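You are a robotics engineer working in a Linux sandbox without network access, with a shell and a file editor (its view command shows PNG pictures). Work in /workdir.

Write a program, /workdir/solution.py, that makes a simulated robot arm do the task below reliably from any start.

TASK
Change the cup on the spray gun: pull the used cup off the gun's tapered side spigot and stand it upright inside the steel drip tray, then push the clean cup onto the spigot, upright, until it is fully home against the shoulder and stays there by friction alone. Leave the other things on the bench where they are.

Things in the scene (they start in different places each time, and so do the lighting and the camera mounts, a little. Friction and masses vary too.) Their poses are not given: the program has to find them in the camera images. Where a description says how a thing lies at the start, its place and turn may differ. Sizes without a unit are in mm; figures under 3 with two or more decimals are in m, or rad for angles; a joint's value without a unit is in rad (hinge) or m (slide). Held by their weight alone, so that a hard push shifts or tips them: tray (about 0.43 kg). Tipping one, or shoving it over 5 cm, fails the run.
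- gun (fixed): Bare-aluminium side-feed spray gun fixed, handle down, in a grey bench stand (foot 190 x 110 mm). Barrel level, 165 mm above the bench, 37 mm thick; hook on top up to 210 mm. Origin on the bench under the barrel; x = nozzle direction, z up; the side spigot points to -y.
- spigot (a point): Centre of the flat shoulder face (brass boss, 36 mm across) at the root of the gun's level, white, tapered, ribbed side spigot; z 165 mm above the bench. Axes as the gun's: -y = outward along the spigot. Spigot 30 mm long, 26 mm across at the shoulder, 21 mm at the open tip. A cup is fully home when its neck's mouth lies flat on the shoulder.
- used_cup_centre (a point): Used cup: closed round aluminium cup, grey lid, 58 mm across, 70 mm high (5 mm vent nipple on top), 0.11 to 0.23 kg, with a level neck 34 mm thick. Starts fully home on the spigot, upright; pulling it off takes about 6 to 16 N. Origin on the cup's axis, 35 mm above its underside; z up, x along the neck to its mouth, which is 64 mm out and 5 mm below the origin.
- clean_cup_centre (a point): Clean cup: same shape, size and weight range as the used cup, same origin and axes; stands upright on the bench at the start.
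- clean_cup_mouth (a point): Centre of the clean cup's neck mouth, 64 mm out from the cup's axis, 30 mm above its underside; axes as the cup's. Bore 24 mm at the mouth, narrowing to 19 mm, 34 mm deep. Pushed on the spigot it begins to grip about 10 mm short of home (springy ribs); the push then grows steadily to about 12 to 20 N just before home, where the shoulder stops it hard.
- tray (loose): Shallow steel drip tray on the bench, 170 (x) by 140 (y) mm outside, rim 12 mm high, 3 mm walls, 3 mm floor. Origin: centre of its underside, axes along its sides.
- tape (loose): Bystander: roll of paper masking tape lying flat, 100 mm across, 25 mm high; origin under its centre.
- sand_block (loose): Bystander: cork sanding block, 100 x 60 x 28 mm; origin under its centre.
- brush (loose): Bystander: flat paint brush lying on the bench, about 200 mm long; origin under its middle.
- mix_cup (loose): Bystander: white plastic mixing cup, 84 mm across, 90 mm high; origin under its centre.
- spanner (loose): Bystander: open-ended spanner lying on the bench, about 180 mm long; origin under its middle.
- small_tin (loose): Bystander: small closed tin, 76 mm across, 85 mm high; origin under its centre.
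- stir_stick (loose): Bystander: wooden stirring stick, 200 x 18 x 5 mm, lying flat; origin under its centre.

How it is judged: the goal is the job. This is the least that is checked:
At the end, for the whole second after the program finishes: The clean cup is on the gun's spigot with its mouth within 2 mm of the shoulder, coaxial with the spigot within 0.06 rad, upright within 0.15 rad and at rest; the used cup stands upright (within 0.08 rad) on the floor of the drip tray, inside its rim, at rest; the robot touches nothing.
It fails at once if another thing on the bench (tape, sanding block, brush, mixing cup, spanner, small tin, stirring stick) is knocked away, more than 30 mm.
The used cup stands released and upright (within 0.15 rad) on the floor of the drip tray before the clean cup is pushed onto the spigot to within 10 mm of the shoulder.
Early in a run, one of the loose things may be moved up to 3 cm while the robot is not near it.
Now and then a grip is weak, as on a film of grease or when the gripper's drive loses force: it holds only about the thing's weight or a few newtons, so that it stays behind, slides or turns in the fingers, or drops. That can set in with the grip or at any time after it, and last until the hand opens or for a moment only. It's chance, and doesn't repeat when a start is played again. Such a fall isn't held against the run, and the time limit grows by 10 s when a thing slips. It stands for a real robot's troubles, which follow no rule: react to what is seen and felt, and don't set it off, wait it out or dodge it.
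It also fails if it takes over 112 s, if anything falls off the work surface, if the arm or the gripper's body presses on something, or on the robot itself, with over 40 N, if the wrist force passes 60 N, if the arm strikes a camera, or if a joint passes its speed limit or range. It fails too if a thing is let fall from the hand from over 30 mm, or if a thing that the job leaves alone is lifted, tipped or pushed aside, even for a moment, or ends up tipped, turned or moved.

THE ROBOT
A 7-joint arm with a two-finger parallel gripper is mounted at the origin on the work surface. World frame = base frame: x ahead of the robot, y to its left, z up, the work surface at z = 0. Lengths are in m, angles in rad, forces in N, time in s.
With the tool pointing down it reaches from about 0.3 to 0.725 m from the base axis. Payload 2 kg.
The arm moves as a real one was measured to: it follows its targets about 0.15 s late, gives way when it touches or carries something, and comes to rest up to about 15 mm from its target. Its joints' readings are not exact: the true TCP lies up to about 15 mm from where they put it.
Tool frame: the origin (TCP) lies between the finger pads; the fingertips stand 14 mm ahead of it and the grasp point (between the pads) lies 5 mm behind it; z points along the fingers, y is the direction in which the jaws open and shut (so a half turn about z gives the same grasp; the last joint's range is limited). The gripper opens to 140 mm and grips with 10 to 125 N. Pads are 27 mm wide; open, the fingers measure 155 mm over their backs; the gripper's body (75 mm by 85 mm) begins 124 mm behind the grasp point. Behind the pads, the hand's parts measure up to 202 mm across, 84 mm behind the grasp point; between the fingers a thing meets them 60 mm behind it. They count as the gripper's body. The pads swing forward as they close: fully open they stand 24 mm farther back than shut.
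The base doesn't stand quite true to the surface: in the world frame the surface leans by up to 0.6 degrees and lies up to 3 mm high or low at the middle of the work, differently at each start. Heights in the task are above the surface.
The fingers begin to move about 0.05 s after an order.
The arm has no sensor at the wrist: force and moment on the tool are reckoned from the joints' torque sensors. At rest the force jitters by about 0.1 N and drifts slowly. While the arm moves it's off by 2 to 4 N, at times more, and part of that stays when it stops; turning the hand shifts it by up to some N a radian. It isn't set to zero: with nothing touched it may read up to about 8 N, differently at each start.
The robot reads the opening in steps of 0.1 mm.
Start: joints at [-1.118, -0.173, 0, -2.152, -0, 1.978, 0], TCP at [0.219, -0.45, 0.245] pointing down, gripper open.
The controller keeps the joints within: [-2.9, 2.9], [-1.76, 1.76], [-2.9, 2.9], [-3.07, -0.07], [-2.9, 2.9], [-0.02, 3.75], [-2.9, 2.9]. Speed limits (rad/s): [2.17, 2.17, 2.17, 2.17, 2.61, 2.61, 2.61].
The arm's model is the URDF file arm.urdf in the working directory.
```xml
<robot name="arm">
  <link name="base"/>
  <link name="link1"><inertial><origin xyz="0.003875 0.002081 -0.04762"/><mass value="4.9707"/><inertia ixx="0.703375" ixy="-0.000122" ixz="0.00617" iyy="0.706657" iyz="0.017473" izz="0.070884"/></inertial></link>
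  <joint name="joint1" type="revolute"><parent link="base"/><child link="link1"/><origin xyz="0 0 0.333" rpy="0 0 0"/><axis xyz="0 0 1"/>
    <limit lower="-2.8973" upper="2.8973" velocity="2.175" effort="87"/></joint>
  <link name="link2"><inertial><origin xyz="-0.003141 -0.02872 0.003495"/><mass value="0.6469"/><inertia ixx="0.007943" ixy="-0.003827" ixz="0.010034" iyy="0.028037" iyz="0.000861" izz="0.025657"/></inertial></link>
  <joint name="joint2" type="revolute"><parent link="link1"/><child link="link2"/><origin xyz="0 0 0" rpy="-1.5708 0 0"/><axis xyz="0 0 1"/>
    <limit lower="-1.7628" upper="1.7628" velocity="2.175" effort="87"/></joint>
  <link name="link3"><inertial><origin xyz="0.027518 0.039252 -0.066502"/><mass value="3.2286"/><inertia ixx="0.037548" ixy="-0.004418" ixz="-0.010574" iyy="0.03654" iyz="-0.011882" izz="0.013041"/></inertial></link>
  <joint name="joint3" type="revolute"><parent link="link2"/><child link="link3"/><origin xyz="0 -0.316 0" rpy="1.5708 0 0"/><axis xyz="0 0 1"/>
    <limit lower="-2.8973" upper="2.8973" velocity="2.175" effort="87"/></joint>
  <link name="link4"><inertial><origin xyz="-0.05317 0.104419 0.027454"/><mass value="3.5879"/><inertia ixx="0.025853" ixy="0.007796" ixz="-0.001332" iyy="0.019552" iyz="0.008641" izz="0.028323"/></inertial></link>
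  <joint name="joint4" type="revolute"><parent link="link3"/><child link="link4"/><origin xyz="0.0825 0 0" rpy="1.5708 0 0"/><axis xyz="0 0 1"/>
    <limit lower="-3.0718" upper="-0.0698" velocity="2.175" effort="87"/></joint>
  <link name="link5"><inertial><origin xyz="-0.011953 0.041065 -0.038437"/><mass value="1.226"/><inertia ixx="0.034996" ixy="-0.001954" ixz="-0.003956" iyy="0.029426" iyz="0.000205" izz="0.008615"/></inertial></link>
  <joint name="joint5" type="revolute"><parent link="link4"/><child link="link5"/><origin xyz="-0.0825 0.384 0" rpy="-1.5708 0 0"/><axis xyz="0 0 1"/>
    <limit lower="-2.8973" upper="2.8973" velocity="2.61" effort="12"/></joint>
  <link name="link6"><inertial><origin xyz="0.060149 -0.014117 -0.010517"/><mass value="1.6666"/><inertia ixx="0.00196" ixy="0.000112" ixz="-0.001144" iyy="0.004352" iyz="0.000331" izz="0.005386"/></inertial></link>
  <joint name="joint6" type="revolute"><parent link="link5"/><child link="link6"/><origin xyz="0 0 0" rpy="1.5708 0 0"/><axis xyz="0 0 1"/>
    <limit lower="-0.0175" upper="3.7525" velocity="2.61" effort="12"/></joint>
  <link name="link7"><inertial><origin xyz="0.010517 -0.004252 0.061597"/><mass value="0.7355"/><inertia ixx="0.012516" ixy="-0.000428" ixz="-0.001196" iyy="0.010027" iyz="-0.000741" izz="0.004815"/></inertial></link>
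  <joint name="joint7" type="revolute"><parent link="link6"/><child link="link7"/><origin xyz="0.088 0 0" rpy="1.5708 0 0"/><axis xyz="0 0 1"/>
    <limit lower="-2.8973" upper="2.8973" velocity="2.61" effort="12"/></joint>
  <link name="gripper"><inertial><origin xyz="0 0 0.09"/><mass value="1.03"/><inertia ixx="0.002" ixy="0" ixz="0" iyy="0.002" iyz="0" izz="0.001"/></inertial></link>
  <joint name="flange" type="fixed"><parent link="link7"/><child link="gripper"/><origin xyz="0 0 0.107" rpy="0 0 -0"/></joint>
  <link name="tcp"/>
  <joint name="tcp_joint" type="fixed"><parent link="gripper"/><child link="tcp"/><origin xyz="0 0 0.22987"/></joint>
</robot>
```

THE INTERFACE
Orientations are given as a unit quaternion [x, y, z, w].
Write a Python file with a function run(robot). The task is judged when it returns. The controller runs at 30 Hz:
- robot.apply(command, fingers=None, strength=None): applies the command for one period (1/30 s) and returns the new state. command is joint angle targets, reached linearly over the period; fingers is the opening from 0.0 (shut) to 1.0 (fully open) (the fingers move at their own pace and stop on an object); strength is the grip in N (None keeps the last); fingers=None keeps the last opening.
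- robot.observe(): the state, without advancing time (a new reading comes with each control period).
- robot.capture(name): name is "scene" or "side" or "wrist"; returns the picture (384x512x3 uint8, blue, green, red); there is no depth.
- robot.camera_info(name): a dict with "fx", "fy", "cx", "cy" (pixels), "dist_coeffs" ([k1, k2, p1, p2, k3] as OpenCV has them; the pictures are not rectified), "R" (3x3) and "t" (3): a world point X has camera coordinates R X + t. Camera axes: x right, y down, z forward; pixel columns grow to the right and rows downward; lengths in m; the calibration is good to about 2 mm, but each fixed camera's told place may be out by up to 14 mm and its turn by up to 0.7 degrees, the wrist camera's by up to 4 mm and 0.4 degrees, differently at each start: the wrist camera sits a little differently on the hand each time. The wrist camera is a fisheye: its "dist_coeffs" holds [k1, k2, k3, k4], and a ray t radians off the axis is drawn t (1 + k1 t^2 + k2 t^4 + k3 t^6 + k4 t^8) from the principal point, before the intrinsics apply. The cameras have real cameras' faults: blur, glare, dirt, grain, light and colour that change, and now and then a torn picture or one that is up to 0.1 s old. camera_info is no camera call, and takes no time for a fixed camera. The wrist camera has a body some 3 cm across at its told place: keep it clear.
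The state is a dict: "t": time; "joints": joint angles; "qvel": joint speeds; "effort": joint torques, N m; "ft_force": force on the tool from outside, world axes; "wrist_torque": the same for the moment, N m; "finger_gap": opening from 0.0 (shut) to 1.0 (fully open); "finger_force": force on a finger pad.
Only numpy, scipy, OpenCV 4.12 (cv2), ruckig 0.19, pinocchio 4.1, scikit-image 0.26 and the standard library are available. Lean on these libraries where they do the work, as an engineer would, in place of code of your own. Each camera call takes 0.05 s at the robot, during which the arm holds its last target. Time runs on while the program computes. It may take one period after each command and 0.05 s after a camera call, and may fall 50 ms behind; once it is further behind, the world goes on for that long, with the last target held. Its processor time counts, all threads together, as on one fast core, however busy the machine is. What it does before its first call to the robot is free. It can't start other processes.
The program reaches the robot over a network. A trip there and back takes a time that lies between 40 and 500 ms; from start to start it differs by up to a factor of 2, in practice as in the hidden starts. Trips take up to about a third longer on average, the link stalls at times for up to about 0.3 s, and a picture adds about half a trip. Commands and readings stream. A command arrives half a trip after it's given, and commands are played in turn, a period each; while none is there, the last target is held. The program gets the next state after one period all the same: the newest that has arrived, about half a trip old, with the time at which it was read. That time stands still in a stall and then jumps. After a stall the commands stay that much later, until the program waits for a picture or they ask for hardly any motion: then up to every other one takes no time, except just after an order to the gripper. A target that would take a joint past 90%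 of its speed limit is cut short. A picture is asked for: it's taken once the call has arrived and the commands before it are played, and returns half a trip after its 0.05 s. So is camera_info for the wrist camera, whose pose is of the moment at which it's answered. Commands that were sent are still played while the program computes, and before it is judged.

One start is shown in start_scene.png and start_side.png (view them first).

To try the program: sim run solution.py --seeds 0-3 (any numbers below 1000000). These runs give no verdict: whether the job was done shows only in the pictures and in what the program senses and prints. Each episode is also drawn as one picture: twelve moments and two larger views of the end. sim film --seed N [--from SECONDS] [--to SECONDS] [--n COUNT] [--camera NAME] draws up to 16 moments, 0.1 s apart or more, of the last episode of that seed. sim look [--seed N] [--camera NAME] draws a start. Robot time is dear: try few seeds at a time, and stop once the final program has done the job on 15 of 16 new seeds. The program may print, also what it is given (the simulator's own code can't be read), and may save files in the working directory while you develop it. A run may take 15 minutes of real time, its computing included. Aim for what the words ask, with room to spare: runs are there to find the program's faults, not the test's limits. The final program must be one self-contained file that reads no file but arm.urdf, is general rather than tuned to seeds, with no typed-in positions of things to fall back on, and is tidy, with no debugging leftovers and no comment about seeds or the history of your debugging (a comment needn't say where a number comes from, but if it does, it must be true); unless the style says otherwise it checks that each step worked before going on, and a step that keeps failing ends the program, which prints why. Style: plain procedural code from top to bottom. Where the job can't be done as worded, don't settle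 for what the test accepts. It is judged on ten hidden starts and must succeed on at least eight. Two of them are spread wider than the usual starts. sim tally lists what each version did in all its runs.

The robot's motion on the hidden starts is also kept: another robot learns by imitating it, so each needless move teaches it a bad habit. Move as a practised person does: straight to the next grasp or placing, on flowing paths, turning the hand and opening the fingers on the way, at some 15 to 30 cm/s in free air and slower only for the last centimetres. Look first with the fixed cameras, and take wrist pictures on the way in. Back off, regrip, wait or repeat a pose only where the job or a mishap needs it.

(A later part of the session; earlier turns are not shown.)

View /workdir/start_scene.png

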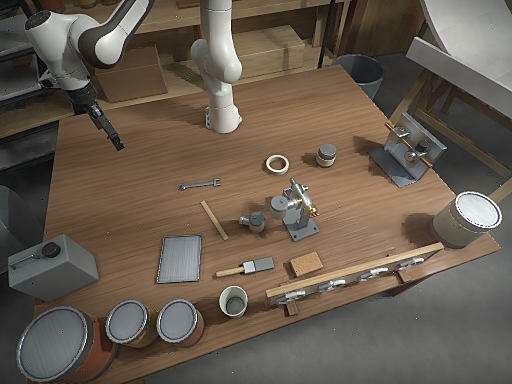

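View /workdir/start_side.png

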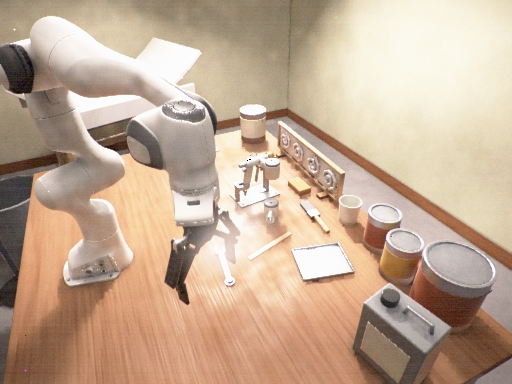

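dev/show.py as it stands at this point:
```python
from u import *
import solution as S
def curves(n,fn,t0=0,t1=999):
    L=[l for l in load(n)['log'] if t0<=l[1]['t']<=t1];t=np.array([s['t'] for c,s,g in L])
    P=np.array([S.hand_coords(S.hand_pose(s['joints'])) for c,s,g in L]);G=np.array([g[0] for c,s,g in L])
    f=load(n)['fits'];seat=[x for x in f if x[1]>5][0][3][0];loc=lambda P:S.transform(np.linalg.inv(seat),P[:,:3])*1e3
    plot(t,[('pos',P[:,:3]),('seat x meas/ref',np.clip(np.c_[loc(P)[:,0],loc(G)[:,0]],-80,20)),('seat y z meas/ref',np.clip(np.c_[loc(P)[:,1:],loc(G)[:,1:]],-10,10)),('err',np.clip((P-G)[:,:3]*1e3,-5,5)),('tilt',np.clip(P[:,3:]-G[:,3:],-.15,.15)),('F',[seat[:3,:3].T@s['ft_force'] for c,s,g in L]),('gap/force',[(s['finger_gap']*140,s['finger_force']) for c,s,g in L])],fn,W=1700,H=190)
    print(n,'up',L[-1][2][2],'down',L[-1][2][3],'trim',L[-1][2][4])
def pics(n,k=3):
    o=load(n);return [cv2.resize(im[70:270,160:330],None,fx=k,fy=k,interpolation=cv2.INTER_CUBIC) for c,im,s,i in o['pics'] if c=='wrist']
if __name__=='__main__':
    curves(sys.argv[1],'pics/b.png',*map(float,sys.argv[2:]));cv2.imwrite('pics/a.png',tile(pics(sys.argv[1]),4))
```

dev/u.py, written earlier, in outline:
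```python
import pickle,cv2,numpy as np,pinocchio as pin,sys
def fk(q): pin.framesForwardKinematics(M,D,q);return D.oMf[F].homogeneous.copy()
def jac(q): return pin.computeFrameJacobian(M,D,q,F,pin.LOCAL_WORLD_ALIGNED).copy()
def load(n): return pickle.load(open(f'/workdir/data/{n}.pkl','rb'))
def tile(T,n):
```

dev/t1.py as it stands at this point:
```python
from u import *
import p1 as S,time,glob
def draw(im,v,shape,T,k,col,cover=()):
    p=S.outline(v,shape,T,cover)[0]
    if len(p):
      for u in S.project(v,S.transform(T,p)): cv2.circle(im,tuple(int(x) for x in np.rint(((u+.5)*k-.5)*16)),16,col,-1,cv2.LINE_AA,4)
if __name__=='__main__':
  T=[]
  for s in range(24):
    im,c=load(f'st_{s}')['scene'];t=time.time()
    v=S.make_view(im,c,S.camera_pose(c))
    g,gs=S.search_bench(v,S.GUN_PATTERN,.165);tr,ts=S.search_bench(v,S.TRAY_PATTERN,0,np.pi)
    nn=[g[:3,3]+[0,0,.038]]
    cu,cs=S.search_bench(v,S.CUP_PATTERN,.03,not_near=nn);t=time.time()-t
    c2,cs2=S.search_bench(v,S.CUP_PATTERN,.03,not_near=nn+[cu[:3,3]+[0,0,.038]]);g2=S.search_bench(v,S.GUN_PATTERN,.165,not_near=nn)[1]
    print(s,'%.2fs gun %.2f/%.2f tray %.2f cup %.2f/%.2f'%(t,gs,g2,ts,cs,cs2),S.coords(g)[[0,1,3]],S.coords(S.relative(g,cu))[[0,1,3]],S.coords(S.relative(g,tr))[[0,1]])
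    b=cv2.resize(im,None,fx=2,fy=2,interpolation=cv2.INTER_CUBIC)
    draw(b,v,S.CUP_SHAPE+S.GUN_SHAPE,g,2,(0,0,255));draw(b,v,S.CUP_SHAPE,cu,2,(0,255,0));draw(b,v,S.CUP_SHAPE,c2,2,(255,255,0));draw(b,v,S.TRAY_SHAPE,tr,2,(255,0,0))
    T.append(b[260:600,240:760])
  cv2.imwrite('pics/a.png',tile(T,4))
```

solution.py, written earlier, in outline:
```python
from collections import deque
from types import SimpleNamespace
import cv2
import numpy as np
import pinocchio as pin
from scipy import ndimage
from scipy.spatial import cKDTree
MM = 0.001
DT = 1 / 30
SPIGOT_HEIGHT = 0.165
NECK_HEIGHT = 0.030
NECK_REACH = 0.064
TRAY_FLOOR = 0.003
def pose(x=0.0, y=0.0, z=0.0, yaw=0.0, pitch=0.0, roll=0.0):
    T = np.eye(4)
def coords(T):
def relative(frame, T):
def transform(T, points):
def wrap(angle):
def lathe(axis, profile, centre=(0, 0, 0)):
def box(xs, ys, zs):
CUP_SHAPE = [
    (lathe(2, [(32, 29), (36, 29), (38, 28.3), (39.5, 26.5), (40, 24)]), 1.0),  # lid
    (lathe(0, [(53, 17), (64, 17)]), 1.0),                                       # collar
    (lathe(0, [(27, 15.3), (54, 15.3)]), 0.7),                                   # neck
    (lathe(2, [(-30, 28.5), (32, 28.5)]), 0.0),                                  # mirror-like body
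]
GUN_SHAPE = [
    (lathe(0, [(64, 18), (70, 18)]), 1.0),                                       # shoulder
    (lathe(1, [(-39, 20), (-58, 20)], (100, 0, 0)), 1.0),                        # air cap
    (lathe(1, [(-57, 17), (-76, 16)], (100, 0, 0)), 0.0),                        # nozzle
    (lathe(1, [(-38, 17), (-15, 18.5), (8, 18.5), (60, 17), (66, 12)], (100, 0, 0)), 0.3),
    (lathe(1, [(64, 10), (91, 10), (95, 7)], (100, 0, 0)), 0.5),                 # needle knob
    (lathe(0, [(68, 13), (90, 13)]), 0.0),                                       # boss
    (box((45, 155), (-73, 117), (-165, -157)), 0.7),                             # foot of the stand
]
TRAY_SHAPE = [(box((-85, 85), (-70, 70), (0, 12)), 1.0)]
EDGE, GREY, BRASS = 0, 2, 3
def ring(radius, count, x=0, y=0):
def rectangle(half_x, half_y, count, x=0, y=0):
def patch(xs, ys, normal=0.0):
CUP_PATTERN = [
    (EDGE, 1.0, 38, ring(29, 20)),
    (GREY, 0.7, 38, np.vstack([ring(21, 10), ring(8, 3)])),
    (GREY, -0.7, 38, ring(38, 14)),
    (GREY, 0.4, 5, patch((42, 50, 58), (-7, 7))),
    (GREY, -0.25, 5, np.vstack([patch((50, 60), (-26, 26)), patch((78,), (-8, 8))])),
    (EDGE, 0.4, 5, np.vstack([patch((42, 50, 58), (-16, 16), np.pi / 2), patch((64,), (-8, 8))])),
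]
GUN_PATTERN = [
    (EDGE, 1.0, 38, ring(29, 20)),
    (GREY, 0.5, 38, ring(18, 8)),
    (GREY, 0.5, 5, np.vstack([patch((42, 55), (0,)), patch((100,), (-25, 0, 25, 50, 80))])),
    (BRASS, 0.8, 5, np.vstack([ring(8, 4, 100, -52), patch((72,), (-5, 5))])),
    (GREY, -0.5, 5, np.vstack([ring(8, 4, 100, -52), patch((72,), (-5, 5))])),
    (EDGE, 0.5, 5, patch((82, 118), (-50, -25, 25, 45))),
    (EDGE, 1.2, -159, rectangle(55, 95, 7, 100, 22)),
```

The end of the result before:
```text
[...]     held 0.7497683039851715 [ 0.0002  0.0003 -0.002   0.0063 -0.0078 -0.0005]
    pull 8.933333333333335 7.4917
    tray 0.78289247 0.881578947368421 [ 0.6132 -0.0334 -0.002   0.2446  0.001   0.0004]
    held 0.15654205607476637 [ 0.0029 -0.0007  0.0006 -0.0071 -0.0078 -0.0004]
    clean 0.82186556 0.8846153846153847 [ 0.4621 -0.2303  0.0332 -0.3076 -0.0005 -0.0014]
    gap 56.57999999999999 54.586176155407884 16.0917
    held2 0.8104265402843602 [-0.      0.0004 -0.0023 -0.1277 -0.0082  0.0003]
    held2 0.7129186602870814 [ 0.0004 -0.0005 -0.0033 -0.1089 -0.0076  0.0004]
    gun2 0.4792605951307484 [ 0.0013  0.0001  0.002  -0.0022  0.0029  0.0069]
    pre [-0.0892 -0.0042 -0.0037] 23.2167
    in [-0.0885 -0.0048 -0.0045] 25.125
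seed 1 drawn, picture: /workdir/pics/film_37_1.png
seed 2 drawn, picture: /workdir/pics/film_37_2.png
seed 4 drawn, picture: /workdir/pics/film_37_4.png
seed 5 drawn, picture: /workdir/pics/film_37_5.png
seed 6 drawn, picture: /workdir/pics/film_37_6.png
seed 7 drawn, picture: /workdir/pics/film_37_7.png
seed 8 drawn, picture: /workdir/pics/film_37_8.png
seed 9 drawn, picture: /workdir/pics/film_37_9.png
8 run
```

```bash
cd /workdir; python3 dev/show.py a_9; sim film --seed 9 --from 7 --to 9.5 --n 16 --camera wrist
```

View /workdir/pics/film_37_9.png

View /workdir/pics/b.png

```text
a_9 up [1.3074 0.6324 0.7096 0.9028 0.8531 1.0358 0.3491] down [-0.8847 -2.7471 -0.57   -0.228  -1.1312 -0.5679 -0.3921] trim [ 3.158   1.8197  3.3048 -0.5754  3.2216  1.1924  0.126 ]
picture: /workdir/pics/part_0_9.png
```

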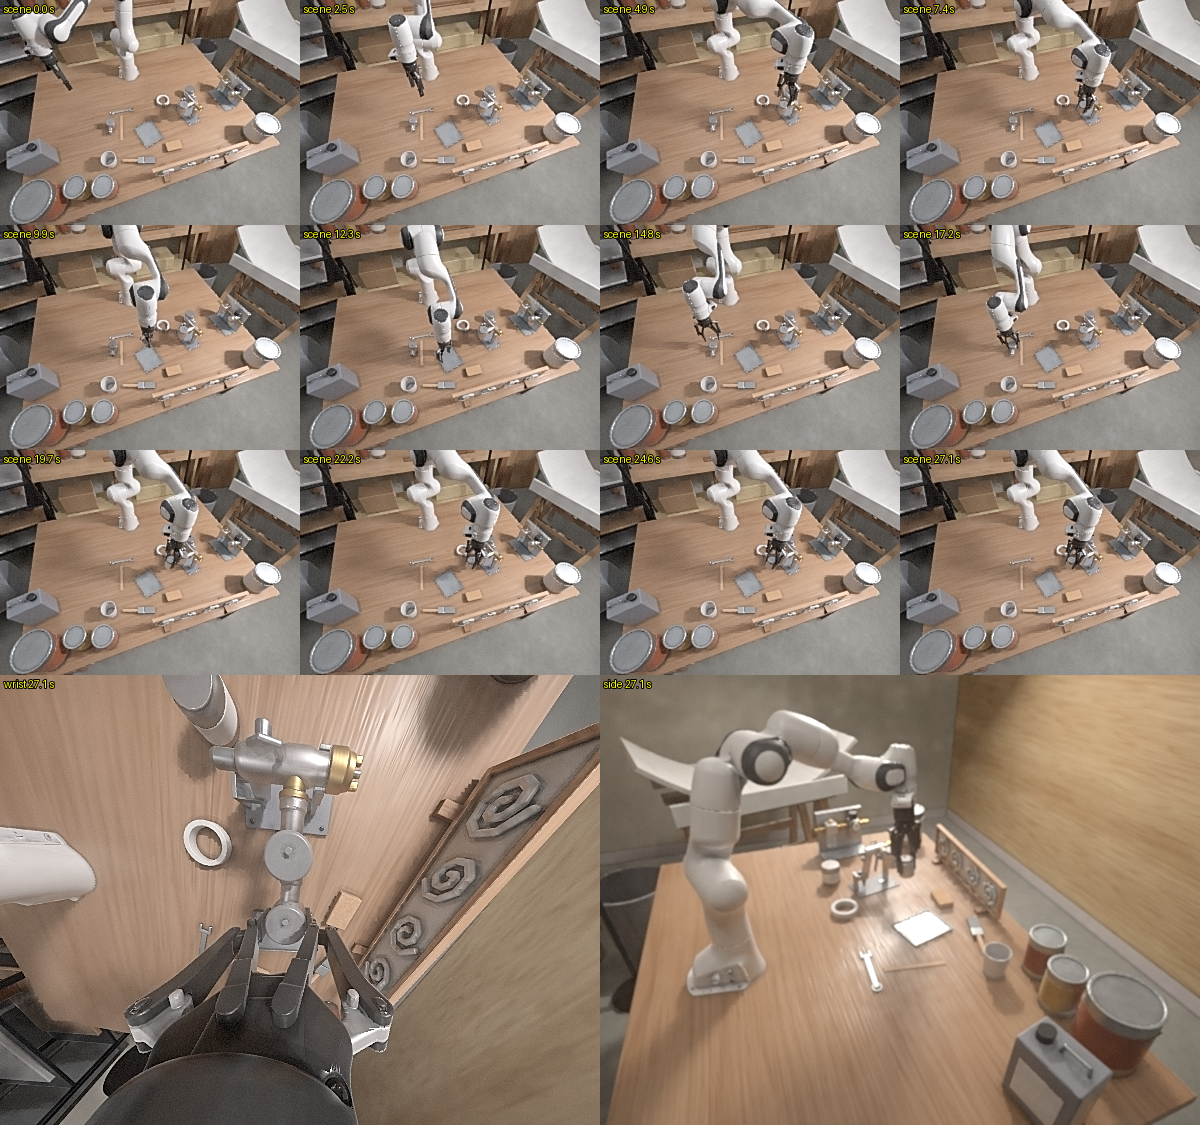

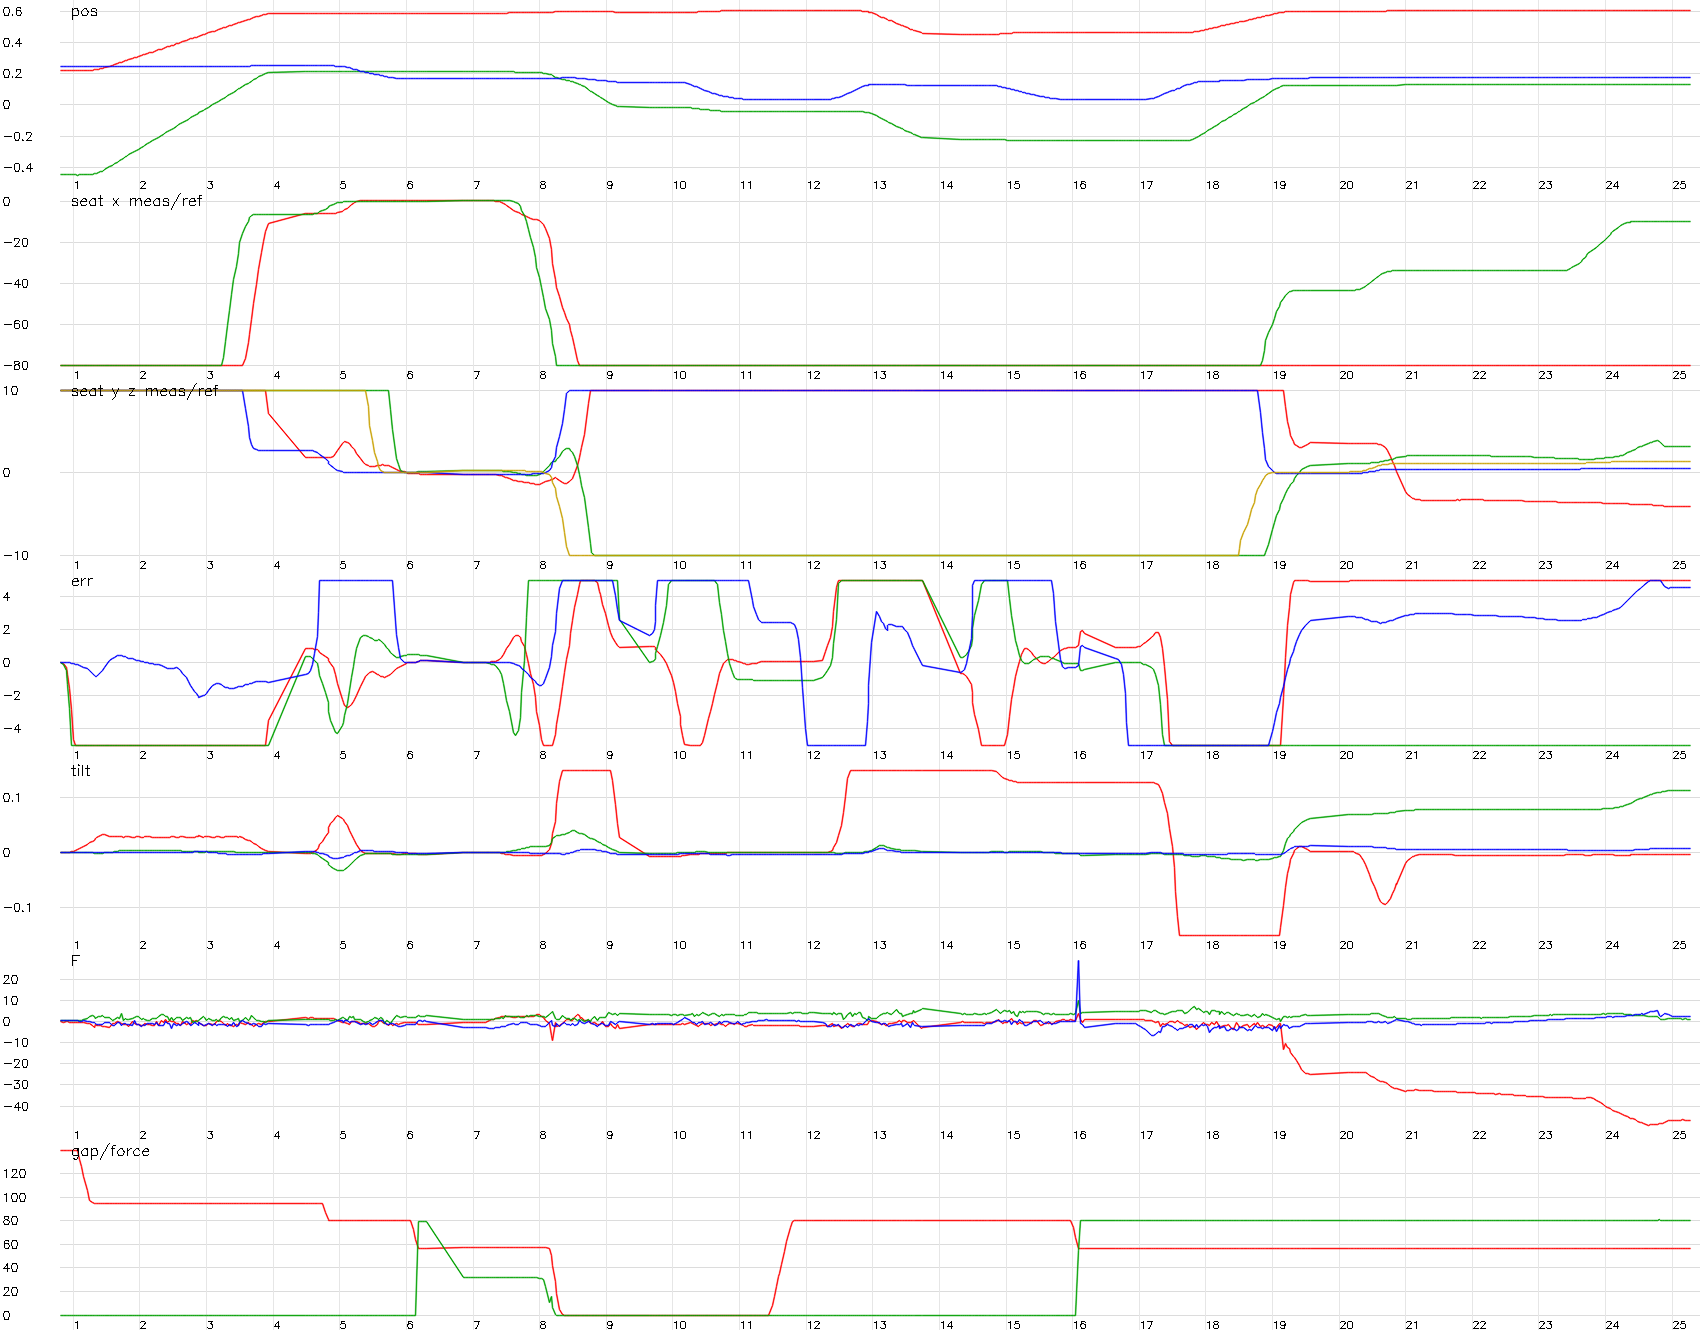

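```bash
cd /workdir; cat > dev/avg.py <<'E'
from u import *
import solution as S
from t1 import draw
seeds=[1,2,4,5,6,7,8,10,11]
def mean(sel,shape,zl,box,k=6):
    acc=0;ed=0;n=0;ref=None
    for s in seeds:
        o=load(f'a_{s}')
        for fi in sel:
            pi,_,cam,(T,m)=o['fits'][fi];im=o['pics'][pi][1];v=S.make_view(im,o['info']['wrist'],cam)
            if ref is None:
                ref=(v,T);c=v.info;K=np.array([[c['fx'],0,c['cx']],[0,c['fy'],c['cy']],[0,0,1]])
                uv=np.dstack(np.meshgrid((np.arange(box[0]*k,box[1]*k)+.5)/k-.5,(np.arange(box[2]*k,box[3]*k)+.5)/k-.5))
                r=cv2.fisheye.undistortPoints(uv.reshape(-1,1,2),K,c['dist_coeffs'])[:,0];C=S.relative(T,cam);r=np.c_[r,np.ones(len(r))]@C[:3,:3].T
                X=(C[:3,3]+r*(zl-C[2,3])/r[:,2:]).reshape(uv.shape[:2]+(3,))
            p=S.project(v,S.transform(T,X)).astype('f4');acc=acc+cv2.remap(im,p,None,cv2.INTER_CUBIC).astype('f4');n+=1
            ch=cv2.GaussianBlur(S.sample(v,p)[...,:2].copy(),(0,0),2);ed=ed+np.sqrt(np.sqrt((np.gradient(ch,axis=0)**2+np.gradient(ch,axis=1)**2).sum(2))*k)
    out=[]
    for j,a in enumerate((acc/n*1.2,np.dstack([ed/n*450]*3))):
        b=np.zeros((384*k,512*k,3),'u1');sl=np.s_[box[2]*k:box[3]*k,box[0]*k:box[1]*k];b[sl]=np.clip(a,0,255)
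        if j: draw(b,ref[0],shape,ref[1],k,(0,0,255))
        out.append(b[sl])
    return np.hstack(out)
cv2.imwrite('pics/a.png',mean([1],S.CUP_SHAPE+S.GUN_SHAPE,0,(125,335,70,275),5))
cv2.imwrite('pics/b.png',mean([4,6,7],S.CUP_SHAPE,.02,(185,295,135,275),8))
E
python3 dev/avg.py
```

View /workdir/pics/a.png

View /workdir/pics/b.png

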